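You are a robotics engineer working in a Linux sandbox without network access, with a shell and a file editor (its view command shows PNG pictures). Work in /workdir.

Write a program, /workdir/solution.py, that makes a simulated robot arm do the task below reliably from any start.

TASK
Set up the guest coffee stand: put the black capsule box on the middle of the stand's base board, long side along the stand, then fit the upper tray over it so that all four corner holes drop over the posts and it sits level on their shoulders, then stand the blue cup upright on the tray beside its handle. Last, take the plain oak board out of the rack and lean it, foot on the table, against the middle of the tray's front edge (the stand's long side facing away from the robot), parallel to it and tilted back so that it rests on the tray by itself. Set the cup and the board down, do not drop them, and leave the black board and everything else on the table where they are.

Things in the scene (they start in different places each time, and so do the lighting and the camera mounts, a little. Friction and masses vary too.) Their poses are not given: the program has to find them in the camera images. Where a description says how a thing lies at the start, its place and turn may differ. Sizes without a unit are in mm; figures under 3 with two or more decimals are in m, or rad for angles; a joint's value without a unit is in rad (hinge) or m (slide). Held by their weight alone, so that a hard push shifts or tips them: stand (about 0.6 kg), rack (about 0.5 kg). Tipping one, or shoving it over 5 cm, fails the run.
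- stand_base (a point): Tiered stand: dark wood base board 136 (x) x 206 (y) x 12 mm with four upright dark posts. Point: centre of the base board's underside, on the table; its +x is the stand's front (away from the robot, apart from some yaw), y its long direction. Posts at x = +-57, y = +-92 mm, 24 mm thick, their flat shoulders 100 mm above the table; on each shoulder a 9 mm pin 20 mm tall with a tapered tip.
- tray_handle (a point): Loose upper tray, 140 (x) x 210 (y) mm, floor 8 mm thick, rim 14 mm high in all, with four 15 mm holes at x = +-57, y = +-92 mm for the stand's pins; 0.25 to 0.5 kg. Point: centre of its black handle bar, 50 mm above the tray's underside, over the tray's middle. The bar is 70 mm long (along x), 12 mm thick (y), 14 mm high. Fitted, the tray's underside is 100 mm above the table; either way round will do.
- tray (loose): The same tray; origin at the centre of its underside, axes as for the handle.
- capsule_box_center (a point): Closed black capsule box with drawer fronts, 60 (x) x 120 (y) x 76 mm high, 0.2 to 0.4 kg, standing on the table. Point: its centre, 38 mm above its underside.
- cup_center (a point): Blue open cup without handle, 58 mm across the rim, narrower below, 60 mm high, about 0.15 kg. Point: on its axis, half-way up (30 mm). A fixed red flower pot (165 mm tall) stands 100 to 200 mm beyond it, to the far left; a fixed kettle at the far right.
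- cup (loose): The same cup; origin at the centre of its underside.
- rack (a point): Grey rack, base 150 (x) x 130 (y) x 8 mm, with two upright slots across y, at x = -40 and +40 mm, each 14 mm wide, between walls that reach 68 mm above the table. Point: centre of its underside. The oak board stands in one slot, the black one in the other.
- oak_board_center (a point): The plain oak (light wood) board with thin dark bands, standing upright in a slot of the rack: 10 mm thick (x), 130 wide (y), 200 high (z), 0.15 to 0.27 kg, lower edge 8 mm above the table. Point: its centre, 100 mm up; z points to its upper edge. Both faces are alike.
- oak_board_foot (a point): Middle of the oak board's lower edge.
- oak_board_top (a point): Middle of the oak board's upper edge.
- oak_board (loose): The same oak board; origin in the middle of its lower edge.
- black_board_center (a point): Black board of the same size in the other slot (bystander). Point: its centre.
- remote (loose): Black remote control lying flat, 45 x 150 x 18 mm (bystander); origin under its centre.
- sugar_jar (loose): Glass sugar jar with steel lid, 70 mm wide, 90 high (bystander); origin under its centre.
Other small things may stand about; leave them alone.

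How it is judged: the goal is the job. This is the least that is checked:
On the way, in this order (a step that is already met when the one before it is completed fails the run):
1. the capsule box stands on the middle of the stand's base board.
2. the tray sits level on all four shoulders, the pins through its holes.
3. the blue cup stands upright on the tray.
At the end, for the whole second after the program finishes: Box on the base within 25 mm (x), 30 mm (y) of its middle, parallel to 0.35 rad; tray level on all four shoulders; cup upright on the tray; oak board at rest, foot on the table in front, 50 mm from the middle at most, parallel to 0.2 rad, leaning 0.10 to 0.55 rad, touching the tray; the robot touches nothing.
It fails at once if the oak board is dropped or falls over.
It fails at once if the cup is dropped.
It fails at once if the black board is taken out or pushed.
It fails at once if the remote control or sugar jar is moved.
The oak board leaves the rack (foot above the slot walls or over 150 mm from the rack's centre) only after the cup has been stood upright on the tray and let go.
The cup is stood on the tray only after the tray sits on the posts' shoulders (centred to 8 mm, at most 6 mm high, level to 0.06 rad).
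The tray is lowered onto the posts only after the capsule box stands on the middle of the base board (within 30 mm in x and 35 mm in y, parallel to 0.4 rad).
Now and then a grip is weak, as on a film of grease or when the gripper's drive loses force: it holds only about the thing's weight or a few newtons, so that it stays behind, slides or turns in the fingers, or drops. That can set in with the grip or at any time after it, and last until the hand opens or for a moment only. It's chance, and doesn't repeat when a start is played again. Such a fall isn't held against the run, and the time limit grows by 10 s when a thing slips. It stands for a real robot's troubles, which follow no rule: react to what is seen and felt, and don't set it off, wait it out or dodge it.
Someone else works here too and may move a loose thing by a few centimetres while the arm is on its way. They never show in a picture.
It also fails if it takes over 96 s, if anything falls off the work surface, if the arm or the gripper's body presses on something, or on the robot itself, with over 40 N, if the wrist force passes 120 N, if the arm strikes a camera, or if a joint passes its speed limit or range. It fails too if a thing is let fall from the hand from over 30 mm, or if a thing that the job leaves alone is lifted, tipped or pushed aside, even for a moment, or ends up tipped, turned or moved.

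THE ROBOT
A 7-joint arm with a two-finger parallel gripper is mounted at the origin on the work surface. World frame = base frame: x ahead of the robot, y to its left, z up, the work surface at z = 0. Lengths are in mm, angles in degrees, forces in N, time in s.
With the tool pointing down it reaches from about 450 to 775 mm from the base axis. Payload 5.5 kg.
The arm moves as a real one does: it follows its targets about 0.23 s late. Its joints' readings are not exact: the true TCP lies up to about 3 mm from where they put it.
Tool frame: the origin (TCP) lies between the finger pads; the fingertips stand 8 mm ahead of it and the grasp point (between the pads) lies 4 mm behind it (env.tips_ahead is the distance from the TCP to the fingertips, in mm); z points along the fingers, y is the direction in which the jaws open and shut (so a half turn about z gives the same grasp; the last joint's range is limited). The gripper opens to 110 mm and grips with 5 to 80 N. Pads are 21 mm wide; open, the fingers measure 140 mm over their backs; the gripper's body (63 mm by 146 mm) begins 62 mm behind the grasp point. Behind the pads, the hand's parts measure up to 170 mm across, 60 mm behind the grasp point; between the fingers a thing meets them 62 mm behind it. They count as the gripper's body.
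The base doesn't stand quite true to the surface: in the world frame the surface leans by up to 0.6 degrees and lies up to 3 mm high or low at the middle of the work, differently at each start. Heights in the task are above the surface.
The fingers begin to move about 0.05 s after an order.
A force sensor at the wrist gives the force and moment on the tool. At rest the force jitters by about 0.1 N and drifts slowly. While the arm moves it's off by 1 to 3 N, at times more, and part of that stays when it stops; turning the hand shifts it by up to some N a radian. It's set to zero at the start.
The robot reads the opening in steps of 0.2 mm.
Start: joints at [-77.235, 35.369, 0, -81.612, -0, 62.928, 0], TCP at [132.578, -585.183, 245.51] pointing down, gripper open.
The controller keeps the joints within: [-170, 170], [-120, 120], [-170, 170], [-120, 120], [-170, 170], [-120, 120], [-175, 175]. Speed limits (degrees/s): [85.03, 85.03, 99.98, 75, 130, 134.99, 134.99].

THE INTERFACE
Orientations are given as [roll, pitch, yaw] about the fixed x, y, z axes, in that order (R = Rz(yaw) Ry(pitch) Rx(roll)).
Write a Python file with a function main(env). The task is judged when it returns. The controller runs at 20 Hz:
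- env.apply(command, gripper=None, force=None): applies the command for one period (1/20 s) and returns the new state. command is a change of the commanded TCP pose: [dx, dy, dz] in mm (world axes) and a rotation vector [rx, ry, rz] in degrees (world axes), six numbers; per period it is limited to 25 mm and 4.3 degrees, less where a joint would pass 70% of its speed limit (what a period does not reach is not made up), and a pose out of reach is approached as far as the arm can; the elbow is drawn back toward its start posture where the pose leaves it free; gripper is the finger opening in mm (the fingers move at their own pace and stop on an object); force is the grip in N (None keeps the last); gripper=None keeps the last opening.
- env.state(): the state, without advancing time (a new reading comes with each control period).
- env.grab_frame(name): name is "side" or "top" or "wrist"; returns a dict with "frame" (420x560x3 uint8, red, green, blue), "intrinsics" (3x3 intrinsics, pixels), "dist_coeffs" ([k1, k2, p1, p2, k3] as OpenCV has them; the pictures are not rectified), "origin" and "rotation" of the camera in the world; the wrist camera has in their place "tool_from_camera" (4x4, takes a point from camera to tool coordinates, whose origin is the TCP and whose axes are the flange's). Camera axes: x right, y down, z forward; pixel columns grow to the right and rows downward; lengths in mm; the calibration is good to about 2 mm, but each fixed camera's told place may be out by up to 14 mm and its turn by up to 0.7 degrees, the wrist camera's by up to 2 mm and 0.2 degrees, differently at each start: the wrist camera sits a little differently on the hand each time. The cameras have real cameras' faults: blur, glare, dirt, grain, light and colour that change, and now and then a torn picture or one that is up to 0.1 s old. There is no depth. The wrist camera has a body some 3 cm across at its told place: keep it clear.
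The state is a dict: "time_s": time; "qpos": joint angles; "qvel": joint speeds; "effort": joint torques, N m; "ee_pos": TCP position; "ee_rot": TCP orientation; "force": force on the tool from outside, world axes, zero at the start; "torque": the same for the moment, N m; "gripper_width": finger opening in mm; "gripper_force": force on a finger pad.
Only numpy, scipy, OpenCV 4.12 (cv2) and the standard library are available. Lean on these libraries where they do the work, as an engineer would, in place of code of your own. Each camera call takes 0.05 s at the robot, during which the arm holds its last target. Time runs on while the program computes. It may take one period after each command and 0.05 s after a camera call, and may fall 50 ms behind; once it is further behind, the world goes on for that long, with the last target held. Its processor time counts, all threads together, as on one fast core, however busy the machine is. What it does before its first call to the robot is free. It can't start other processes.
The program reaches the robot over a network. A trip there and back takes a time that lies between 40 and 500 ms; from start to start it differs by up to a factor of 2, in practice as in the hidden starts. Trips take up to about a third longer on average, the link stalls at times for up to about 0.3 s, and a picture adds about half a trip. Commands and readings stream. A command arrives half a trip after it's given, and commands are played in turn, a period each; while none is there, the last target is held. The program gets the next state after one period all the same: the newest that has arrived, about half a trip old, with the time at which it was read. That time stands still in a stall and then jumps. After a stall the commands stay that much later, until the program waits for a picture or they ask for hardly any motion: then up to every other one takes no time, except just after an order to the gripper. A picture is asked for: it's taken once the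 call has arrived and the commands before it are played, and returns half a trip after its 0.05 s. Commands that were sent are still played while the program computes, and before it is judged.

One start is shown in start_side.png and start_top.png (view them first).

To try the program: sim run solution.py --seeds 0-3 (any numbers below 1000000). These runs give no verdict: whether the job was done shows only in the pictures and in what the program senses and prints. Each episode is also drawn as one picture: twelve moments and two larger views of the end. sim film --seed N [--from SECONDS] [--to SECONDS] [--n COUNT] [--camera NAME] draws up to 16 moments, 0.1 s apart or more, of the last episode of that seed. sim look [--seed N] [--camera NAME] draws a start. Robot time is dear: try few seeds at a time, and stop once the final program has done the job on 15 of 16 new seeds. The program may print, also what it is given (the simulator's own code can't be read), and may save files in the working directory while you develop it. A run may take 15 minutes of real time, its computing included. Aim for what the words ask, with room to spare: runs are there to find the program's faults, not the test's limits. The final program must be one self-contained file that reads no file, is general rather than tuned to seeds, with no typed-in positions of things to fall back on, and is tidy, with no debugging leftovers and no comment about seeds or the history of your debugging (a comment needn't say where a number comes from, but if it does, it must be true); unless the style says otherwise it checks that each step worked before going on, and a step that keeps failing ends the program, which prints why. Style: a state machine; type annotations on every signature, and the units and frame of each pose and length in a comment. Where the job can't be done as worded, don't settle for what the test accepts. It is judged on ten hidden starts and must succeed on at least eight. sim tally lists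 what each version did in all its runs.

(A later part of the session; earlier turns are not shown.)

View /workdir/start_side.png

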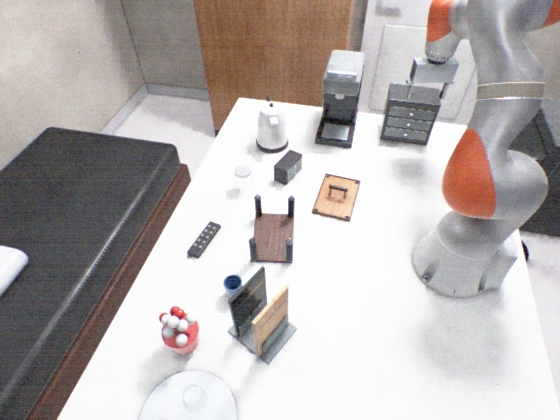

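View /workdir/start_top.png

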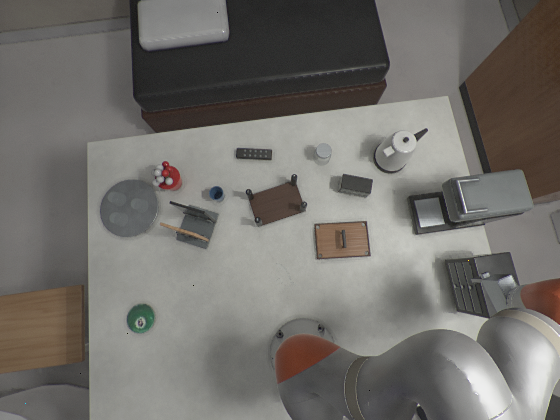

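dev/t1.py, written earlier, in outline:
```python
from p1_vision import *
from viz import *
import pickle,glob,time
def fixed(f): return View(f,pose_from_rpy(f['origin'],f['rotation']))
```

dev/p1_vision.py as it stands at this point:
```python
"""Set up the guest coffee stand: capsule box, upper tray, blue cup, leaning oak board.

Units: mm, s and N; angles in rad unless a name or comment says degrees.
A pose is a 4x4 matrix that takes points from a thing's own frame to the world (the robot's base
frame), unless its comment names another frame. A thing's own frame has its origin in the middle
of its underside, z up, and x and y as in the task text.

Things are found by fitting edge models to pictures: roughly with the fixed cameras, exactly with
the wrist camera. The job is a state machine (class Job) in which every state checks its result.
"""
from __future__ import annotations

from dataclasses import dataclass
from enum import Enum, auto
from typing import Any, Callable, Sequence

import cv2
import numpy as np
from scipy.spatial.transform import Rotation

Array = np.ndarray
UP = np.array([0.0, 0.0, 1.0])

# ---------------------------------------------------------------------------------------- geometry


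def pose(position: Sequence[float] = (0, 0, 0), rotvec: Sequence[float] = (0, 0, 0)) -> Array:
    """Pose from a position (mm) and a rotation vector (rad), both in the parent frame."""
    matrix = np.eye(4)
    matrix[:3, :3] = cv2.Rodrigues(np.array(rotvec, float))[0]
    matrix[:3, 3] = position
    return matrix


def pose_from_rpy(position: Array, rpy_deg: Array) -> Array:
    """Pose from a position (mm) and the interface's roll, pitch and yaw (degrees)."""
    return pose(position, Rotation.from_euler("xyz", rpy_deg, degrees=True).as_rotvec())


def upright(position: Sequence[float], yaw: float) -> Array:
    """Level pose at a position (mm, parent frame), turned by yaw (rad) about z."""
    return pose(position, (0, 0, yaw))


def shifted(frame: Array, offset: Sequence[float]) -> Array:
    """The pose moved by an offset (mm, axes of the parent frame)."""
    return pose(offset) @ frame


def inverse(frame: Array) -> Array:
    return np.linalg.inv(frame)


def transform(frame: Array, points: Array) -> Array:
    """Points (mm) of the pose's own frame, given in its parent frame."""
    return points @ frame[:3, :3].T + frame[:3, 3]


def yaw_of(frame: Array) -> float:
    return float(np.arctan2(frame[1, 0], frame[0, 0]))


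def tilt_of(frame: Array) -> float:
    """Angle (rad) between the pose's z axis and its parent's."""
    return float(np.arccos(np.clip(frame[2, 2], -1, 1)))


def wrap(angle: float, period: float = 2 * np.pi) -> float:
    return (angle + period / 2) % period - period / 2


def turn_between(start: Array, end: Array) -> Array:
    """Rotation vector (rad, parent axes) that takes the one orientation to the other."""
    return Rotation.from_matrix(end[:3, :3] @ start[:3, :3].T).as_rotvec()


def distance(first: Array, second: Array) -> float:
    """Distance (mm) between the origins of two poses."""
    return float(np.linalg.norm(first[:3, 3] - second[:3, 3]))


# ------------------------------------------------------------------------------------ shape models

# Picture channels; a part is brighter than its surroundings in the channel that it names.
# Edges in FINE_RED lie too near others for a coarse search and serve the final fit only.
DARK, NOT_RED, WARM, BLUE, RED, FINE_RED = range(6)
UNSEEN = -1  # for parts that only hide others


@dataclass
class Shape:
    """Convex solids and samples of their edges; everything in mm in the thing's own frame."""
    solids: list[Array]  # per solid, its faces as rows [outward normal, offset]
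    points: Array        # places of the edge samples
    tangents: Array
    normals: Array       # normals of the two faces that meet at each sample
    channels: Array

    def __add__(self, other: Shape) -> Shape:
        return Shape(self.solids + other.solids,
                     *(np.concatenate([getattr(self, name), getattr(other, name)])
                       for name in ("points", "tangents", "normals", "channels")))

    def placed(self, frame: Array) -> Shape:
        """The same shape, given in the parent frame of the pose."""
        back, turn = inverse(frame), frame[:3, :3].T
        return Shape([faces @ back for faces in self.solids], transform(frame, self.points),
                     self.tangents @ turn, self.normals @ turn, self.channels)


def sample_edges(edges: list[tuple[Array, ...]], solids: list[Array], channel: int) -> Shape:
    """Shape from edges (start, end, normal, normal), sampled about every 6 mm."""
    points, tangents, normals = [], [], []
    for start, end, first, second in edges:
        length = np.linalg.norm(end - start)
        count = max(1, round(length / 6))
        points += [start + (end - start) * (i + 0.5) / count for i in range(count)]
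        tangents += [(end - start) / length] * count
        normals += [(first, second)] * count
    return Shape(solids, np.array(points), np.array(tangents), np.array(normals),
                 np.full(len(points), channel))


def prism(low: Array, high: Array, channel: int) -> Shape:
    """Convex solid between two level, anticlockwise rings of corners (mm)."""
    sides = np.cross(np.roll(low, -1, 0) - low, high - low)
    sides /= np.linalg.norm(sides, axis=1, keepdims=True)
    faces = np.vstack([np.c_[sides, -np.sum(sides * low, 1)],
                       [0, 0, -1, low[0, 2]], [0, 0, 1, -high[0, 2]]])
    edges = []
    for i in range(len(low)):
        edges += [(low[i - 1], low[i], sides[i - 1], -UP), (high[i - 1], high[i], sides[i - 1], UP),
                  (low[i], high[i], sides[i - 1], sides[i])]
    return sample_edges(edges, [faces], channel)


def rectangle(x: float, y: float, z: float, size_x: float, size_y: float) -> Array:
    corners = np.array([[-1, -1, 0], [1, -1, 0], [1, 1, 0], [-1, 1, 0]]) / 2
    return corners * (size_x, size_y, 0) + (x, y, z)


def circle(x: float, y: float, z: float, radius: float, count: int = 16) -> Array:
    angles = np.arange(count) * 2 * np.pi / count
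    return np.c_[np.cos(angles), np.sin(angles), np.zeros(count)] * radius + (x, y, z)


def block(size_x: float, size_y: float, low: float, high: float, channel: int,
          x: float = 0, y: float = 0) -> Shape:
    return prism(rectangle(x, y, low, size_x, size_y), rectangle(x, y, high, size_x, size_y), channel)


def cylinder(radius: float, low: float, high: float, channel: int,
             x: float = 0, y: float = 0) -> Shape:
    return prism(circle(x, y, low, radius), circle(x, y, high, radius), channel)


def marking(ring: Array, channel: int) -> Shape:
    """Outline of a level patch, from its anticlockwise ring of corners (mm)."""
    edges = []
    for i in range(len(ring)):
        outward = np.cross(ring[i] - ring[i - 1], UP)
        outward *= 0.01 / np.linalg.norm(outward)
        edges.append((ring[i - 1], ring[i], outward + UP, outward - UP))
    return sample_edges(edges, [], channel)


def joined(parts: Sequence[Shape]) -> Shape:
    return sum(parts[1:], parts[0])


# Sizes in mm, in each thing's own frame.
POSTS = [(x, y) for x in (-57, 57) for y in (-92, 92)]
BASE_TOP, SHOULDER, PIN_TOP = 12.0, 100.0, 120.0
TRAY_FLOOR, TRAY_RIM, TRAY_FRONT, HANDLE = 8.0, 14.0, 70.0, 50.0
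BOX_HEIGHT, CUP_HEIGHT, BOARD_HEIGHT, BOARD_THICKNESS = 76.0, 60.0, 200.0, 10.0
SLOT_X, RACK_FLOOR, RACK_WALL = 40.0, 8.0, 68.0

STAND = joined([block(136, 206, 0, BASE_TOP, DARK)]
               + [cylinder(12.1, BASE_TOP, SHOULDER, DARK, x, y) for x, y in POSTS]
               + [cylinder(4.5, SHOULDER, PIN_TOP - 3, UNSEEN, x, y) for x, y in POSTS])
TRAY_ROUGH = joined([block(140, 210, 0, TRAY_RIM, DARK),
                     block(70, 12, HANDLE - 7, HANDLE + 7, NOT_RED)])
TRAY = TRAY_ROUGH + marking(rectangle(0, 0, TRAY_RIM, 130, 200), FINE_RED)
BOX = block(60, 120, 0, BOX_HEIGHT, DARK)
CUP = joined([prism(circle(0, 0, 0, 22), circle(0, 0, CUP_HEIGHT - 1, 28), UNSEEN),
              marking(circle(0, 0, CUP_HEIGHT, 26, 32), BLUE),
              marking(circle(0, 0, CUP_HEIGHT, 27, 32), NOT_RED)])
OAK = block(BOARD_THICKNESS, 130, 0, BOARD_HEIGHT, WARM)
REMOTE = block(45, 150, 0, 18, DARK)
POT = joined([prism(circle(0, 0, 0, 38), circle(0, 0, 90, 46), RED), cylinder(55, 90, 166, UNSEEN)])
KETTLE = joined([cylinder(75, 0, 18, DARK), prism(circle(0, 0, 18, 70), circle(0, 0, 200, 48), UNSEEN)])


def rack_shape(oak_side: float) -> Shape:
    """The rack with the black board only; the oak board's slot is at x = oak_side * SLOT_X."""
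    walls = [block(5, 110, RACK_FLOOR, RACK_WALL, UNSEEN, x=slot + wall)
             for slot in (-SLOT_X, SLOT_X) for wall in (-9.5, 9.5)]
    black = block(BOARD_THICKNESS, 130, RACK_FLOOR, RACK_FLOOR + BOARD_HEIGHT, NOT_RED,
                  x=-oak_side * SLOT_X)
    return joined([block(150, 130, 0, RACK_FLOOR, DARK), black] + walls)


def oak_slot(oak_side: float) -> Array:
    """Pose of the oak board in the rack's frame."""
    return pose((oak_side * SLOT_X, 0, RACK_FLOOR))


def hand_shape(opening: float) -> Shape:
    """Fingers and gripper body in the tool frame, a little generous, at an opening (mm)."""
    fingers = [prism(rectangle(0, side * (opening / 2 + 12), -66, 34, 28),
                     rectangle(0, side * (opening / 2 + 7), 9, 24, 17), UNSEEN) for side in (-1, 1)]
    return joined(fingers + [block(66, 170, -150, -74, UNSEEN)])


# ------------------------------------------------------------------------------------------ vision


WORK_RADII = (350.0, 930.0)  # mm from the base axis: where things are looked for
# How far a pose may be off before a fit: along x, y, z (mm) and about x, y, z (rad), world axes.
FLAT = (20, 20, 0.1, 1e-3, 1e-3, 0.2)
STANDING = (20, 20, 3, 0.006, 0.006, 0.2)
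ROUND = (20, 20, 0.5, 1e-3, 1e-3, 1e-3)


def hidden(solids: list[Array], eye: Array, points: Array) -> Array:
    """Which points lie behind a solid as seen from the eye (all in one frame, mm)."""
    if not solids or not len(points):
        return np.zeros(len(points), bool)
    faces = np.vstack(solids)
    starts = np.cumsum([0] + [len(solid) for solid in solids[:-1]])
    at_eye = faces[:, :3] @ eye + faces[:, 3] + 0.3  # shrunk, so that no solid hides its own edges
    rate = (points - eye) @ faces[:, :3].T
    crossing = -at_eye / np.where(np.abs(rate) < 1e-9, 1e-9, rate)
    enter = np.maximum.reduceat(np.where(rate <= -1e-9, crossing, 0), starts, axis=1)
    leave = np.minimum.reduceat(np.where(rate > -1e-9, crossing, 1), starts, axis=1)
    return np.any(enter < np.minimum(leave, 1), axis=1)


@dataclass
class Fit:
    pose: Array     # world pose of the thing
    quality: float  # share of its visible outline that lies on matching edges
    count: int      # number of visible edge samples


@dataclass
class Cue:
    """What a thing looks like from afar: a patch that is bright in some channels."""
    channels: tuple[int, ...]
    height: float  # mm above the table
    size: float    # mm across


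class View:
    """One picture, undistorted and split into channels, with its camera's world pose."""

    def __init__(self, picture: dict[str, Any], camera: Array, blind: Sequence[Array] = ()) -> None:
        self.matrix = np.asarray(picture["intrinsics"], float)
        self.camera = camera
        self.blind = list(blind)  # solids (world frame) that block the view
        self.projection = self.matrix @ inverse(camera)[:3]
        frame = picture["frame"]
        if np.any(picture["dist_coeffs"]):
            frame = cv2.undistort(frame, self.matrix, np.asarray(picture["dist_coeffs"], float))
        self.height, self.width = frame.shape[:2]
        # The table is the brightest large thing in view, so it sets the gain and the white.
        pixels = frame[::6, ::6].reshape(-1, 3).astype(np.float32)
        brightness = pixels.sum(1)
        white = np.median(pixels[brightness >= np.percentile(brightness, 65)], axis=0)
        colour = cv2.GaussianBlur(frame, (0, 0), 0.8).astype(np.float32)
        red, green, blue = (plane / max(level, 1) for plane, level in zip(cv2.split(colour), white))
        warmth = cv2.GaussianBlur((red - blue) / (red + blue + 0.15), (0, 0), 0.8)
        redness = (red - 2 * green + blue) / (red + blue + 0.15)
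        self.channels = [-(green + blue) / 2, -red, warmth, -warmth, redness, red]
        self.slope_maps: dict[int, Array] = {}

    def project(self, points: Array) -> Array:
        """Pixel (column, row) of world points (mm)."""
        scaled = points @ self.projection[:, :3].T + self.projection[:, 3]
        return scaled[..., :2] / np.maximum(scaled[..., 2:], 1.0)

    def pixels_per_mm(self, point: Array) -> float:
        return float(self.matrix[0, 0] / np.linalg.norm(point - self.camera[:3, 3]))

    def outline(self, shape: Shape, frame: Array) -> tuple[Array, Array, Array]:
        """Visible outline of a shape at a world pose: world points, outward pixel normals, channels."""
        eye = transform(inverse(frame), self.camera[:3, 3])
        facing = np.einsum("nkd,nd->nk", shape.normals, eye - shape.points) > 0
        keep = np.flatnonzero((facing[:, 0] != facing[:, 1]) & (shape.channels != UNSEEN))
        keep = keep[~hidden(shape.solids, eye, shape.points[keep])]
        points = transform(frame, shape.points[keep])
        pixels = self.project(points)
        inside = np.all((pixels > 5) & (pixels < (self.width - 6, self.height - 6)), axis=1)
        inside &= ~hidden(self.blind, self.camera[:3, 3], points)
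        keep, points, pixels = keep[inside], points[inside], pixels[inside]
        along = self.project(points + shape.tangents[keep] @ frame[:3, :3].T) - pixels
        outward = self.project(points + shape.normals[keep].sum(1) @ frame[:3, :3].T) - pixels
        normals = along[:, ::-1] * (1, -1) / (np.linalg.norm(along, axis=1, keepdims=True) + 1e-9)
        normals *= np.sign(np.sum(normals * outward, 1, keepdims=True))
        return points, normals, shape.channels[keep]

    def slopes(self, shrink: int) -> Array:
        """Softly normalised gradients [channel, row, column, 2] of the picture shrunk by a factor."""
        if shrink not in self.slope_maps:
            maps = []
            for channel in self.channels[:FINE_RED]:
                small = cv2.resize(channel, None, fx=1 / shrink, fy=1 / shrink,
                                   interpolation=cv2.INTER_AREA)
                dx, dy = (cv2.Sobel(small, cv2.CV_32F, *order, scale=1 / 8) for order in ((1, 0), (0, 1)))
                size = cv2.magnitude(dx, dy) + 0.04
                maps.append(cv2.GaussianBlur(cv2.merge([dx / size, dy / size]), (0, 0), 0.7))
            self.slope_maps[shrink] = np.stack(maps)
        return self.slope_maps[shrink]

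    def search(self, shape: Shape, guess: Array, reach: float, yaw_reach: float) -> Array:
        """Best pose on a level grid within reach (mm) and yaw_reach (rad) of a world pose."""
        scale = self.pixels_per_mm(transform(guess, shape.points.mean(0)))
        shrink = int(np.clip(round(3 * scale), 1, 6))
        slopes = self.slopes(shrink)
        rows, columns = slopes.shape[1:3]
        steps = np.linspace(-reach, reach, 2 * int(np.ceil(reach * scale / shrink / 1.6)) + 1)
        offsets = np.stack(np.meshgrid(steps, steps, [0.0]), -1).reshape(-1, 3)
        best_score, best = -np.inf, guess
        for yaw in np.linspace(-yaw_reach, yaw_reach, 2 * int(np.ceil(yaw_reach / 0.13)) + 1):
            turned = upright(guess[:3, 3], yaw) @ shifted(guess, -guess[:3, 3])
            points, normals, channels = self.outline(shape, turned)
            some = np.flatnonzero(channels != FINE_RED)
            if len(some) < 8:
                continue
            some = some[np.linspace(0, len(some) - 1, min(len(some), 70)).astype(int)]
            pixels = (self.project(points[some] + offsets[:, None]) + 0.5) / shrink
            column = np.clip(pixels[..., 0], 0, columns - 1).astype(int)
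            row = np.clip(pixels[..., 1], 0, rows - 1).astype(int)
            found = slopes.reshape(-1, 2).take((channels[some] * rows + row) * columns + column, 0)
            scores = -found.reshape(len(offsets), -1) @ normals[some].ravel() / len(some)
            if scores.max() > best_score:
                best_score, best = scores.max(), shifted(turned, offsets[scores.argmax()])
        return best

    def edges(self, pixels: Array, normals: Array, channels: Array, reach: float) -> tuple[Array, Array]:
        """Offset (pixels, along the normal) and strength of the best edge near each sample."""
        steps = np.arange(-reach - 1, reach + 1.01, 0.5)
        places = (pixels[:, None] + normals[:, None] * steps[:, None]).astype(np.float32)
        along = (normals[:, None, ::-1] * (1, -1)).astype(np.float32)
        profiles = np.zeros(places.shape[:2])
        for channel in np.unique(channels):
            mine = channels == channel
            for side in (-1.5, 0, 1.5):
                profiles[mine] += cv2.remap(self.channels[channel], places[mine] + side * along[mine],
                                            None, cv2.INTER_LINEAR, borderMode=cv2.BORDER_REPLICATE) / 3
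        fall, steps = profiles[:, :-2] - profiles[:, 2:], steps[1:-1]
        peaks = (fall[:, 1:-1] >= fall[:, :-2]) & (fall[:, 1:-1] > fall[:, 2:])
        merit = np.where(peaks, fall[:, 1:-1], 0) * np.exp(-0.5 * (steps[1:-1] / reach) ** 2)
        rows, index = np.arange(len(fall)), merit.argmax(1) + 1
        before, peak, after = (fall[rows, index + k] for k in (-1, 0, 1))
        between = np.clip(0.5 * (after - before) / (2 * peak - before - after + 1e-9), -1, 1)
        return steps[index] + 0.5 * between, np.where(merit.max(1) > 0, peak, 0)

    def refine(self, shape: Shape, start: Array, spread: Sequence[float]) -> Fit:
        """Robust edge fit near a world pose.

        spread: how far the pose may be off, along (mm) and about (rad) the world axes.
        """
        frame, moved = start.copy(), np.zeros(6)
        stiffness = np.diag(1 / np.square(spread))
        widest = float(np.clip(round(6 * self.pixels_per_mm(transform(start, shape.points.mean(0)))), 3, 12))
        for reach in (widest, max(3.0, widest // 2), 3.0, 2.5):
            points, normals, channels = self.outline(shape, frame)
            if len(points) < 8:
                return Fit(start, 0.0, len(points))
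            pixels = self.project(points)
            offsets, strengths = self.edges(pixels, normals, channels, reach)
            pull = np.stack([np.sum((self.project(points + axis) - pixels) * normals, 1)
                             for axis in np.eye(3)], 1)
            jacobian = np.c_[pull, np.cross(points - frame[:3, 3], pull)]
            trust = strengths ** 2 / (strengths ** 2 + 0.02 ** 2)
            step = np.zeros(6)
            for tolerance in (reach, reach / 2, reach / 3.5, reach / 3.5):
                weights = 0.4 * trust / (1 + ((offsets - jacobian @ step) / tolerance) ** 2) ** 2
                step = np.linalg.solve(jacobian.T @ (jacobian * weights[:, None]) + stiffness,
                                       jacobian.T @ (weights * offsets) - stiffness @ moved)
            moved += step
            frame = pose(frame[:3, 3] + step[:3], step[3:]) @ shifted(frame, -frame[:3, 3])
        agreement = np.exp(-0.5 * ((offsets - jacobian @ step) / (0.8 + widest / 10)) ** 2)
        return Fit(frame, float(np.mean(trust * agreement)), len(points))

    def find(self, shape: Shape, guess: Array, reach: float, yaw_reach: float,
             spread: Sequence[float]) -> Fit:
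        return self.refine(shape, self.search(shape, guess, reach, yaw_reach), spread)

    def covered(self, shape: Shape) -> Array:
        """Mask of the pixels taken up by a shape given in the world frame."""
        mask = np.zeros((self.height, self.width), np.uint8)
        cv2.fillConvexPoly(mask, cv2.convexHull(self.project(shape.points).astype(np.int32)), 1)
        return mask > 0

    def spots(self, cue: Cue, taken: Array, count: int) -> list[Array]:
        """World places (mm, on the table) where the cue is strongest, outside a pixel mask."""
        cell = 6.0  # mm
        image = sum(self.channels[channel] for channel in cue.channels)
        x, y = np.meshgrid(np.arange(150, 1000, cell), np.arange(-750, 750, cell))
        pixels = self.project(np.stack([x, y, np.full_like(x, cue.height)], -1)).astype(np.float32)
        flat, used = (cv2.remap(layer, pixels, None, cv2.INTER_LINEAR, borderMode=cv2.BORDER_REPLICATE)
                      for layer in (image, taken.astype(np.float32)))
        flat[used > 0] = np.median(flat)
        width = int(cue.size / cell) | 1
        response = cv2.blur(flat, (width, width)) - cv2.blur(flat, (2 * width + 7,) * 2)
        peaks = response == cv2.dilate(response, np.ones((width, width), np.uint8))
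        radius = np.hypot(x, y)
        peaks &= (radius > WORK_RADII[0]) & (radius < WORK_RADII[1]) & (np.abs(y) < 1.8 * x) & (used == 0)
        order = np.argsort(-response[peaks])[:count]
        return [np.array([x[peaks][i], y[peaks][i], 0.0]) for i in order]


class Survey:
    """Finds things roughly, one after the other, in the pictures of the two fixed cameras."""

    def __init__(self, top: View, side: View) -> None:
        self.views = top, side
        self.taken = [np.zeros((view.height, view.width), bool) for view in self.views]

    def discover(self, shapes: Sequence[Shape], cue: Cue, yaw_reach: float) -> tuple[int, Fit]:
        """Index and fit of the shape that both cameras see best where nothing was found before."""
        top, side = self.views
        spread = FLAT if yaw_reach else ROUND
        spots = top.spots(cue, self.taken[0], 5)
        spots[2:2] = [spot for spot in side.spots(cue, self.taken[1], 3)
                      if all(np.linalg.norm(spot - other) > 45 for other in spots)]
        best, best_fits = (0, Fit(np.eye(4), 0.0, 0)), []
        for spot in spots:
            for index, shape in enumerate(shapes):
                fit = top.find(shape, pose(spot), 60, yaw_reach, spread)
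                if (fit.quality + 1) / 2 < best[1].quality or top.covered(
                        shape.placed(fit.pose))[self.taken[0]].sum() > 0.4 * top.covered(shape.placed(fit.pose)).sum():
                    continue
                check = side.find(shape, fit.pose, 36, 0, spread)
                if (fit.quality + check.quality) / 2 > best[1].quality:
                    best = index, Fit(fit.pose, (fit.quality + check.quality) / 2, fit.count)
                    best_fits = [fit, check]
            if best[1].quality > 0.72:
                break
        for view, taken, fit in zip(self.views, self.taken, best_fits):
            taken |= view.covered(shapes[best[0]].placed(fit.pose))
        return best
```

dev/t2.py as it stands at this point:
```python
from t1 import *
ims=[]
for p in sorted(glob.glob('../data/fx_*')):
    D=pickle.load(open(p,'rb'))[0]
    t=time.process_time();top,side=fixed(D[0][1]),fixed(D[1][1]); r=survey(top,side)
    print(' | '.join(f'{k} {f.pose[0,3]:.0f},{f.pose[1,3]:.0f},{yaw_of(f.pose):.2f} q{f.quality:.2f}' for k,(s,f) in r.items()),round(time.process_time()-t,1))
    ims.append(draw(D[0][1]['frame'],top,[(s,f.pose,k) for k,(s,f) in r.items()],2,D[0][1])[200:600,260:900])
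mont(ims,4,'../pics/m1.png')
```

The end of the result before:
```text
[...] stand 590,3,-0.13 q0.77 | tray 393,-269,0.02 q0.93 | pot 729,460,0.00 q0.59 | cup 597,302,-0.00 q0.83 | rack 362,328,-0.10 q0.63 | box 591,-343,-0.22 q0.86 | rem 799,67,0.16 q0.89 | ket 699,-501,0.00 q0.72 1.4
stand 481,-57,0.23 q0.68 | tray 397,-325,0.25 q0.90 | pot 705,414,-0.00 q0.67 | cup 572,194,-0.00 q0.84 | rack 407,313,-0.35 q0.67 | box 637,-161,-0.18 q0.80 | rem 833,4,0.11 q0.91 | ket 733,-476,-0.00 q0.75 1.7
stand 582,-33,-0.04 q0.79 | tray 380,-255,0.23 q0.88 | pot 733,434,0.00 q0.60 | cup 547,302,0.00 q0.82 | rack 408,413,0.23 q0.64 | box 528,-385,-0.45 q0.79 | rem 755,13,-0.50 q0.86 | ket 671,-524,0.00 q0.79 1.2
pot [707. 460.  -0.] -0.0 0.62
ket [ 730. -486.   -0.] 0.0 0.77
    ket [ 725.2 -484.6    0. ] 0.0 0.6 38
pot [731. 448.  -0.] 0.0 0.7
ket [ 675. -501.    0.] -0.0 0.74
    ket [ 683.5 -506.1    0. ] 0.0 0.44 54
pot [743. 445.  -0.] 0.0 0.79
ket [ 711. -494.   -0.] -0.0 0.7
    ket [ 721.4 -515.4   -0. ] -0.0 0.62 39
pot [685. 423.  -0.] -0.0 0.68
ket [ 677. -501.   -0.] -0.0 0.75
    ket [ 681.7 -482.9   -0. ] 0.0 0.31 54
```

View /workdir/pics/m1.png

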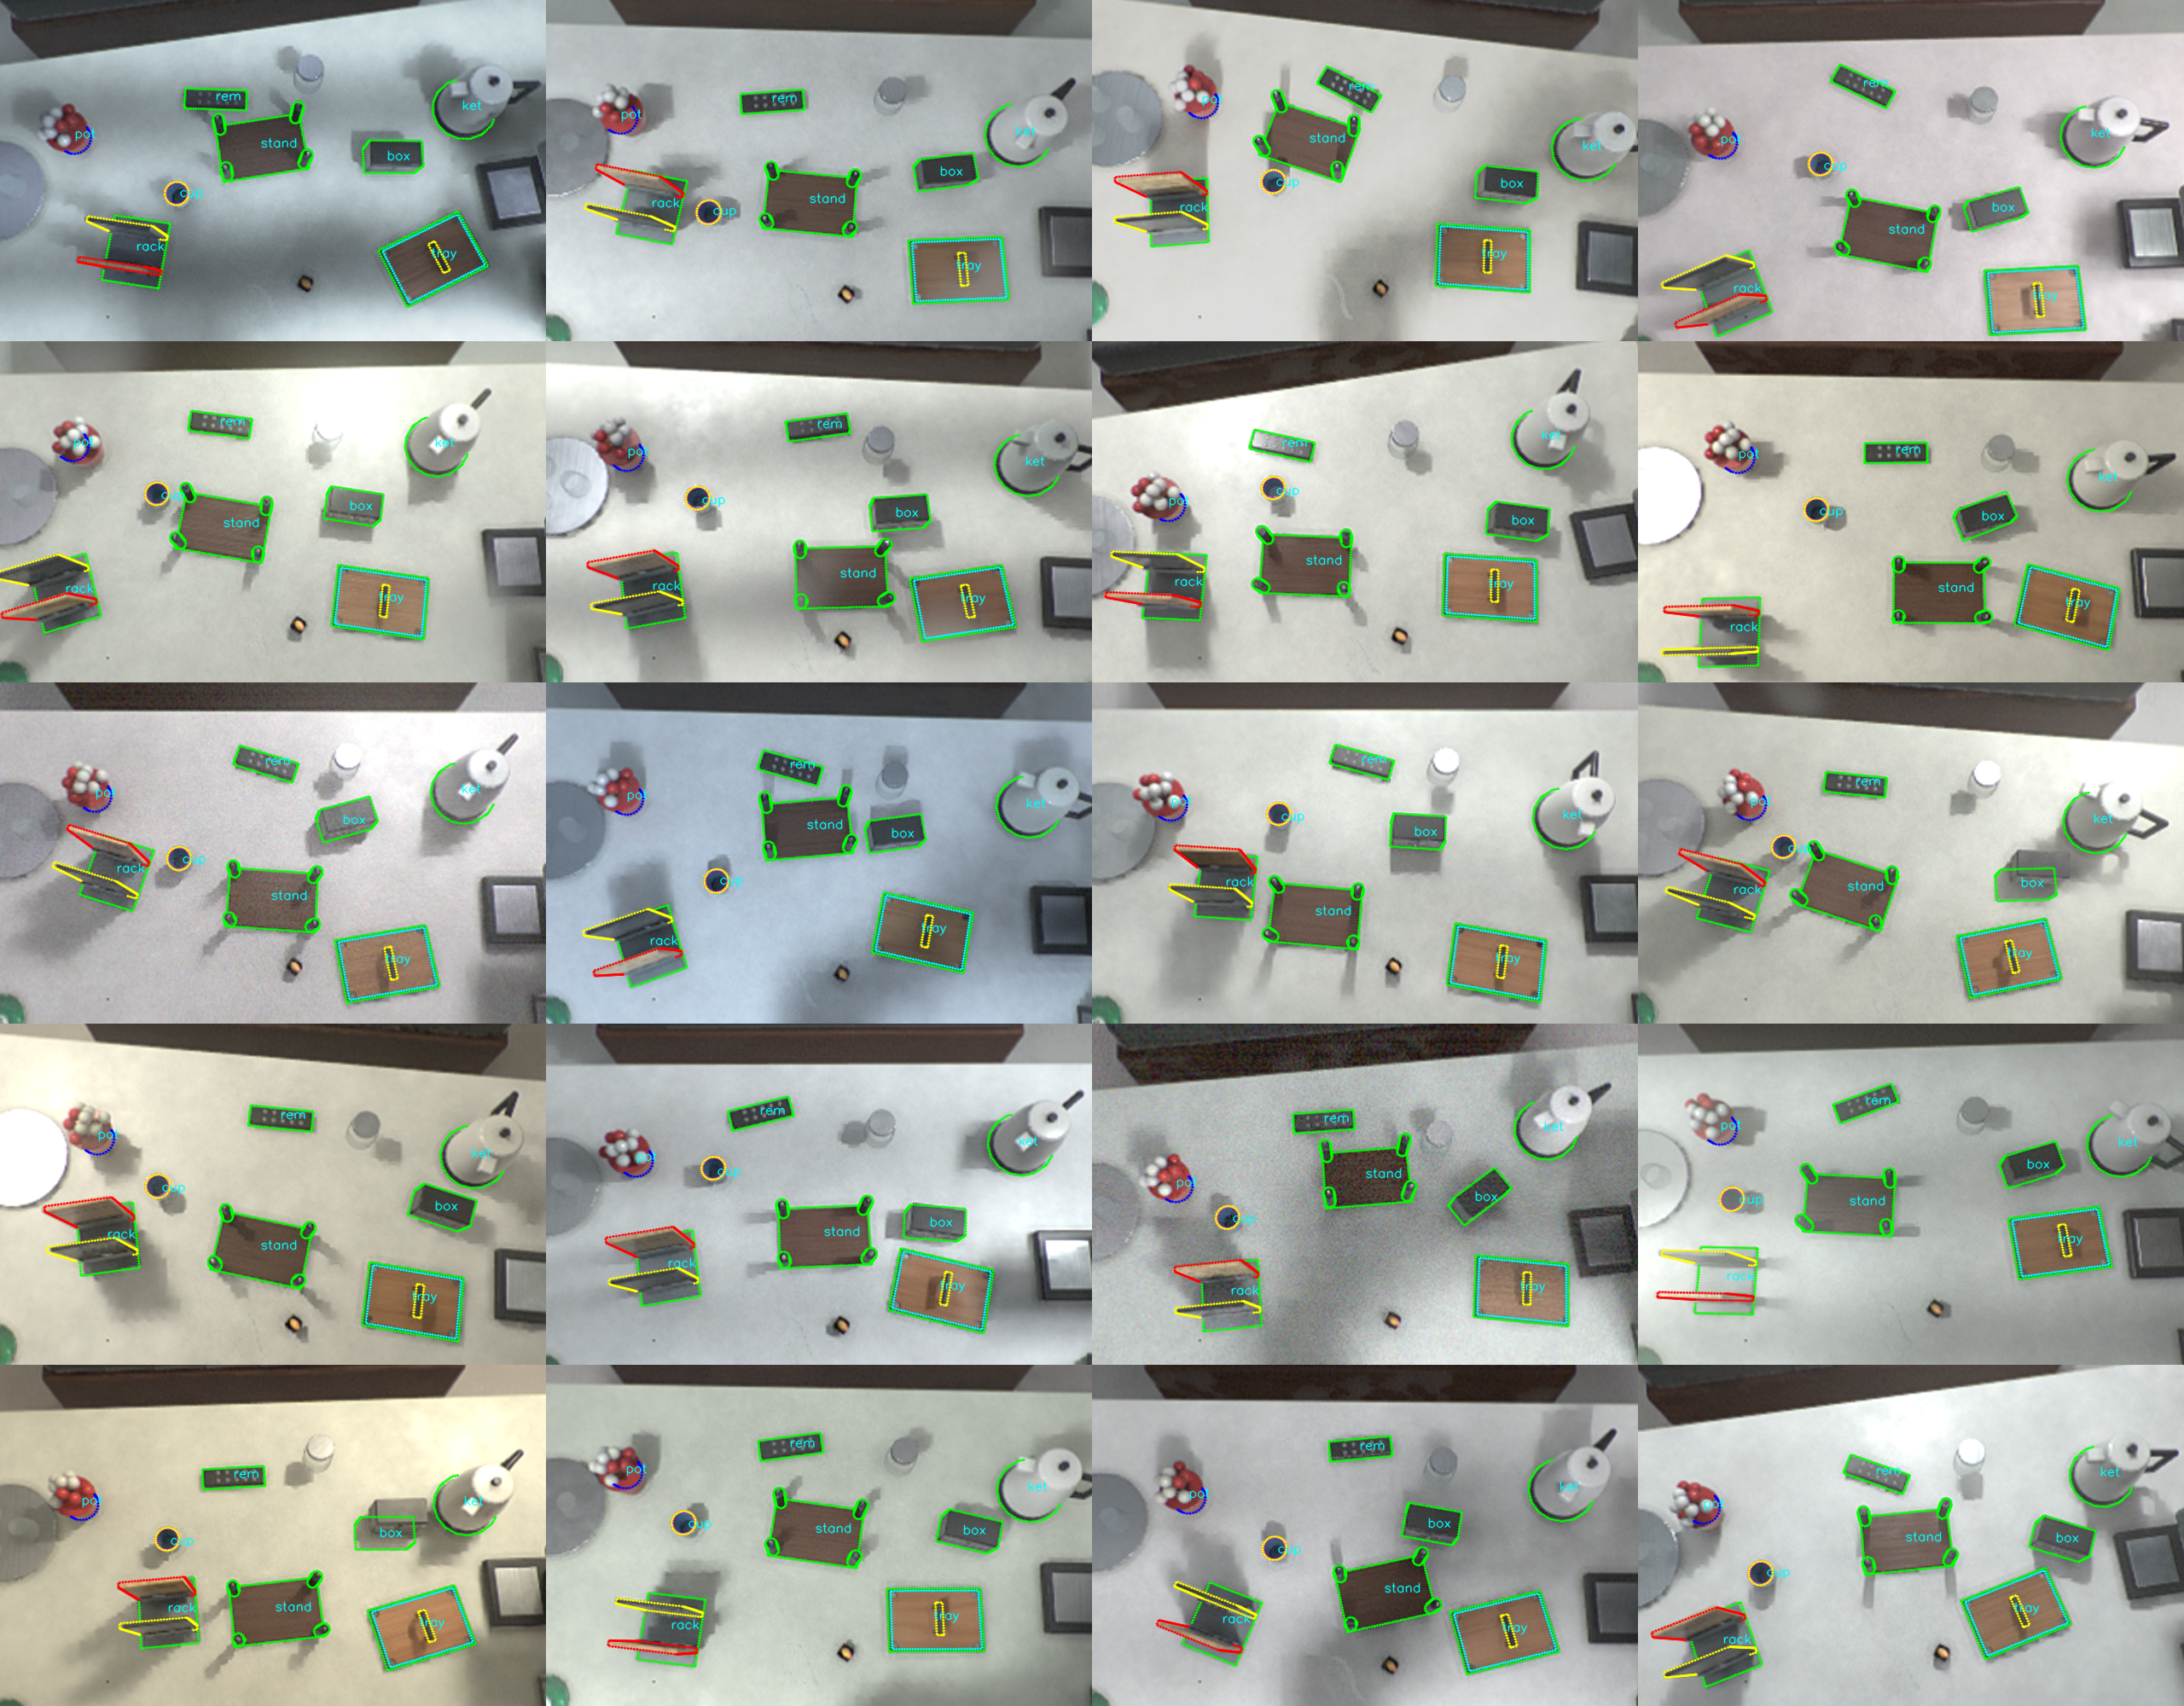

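```bash
cd /workdir/dev; python3 - <<'E'
s=open('p1_vision.py').read()
s=s.replace('''yaw_reach: float) -> Array:
        """Best pose on a level grid within reach (mm) and yaw_reach (rad) of a world pose."""''','''yaw_reach: float) -> list[Array]:
        """The best few distinct poses on a level grid within reach (mm) and yaw_reach (rad) of a guess."""''')
s=s.replace("        best_score, best = -np.inf, guess\n","        scores, poses = np.full(len(offsets), -np.inf), np.tile(guess, (len(offsets), 1, 1))\n")
a=s.index("            scores = -found"); b=s.index("    def edges(")
s=s[:a]+'''            score = -found.reshape(len(offsets), -1) @ normals[some].ravel() / len(some)
            poses[score > scores] = turned
            scores = np.maximum(scores, score)
        grid = scores.reshape(len(steps), -1)
        peaks = np.flatnonzero(grid == cv2.dilate(grid, np.ones((3, 3), np.uint8)))
        return [shifted(poses[i], offsets[i]) for i in peaks[np.argsort(-scores[peaks])[:3]]]

'''+s[b:]
s=s.replace('''        return self.refine(shape, self.search(shape, guess, reach, yaw_reach), spread)
''','''        """Search around a guessed world pose and refine; the runners-up count if the fit is poor."""
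        best = Fit(guess, 0.0, 0)
        for start in self.search(shape, guess, reach, yaw_reach):
            fit = self.refine(shape, start, spread)
            if fit.quality > best.quality + 0.03:
                best = fit
            if best.quality > 0.75:
                break
        return best
''')
open('p1_vision.py','w').write(s)
E
cat > t3.py <<'E'
from t1 import *
V=[]
for p in sorted(glob.glob('../data/fx_*')):
    D=pickle.load(open(p,'rb'))[0]
    top,side=fixed(D[0][1]),fixed(D[1][1]); r=survey(top,side); V.append((top,side,r)); print(np.round(r['box'][1].pose[:2,3]),round(r['box'][1].quality,2),end=';')
for h in (60,75,90):
  for r0,r1 in ((36,46),(42,46),(40,50),(46,50),(44,54)):
    sh=prism(circle(0,0,0,r0),circle(0,0,h,r1),RED); q=[];d=[]
    for top,side,r in V:
        a=top.find(sh,r['pot'][1].pose,40,0,ROUND);b=side.find(sh,a.pose,40,0,ROUND); c=side.find(CUP,r['cup'][1].pose,40,0,ROUND)
        q.append((a.quality,b.quality)); d.append((b.pose-a.pose-c.pose+r['cup'][1].pose)[:2,3])
    print(h,r0,r1,np.mean(q,0).round(2),np.median(d,0).round(1),np.std(d,0).round(1))
for R in (69,72,75,78):
    sh=joined([cylinder(R, 0, 18, DARK), prism(circle(0, 0, 18, R-4), circle(0, 0, 200, 48), UNSEEN)])
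    print(R,np.mean([[v.find(sh,r['ket'][1].pose,30,0,ROUND).quality for v in (t,s)] for t,s,r in V],0))
t,s,r=V[3]; D=pickle.load(open(sorted(glob.glob('../data/fx_*'))[3],'rb'))[0]
K=joined([cylinder(75, 0, 18, DARK), prism(circle(0, 0, 18, 70), circle(0, 0, 200, 48), DARK)]);P=cylinder(55,90,166,0)
ims=[draw(D[i][1]['frame'],v,[(K,v.find(KETTLE,r['ket'][1].pose,30,0,ROUND).pose,''),(P,v.find(POT,r['pot'][1].pose,30,0,ROUND).pose,'')],3,D[i][1])[100:1150,300:1400] for i,v in enumerate((t,s))]
mont(ims,2,'../pics/m1.png')
E
export OMP_NUM_THREADS=1 OPENBLAS_NUM_THREADS=1; python3 t3.py
```

View /workdir/pics/m1.png

```text
[ 574. -328.] 0.84;[ 582. -274.] 0.91;[ 589. -317.] 0.68;[ 523. -202.] 0.86;[ 585. -215.] 0.8;[ 604. -188.] 0.8;[ 539. -368.] 0.69;[ 582. -148.] 0.83;[ 648. -188.] 0.83;[ 622. -181.] 0.77;[ 639. -131.] 0.76;[ 563. -252.] 0.64;[ 608. -374.] 0.81;[ 532. -280.] 0.81;[ 594. -297.] 0.79;[ 636. -278.] 0.85;[ 594. -286.] 0.58;[ 591. -343.] 0.86;[ 637. -161.] 0.8;[ 528. -385.] 0.79;60 36 46 [0.59 0.44] [  0.7 -10.2] [9.2 8.3]
60 42 46 [0.57 0.41] [ -4.6 -15.9] [11.5  7.5]
60 40 50 [0.62 0.47] [ -2.2 -20. ] [7.4 5.6]
60 46 50 [0.61 0.43] [ -2.9 -28.3] [6.9 9.9]
60 44 54 [0.56 0.4 ] [  0.2 -34.3] [6.3 7.1]
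75 36 46 [0.6  0.49] [-2.7 -6.9] [9.1 8.2]
75 42 46 [0.57 0.42] [ -3.  -20.4] [10.8  8.1]
75 40 50 [0.62 0.45] [ -1.4 -14.5] [7.1 5.9]
75 46 50 [0.58 0.41] [ -1.7 -22.6] [5.8 9. ]
75 44 54 [0.53 0.39] [  2.3 -30.4] [5.6 5.5]
90 36 46 [0.59 0.45] [-2.5 -4.5] [7.2 7.6]
90 42 46 [0.56 0.4 ] [ -3.1 -16.2] [6.1 6.6]
90 40 50 [0.61 0.45] [ -1.4 -10.9] [4.4 4.5]
90 46 50 [0.54 0.42] [ -0.8 -20.5] [4.2 4. ]
90 44 54 [0.49 0.36] [ -0.6 -23.2] [7.5 5.7]
69 [0.77928196 0.85090311]
72 [0.83688272 0.84252923]
75 [0.78708791 0.73504694]
78 [0.68267975 0.62928882]
```

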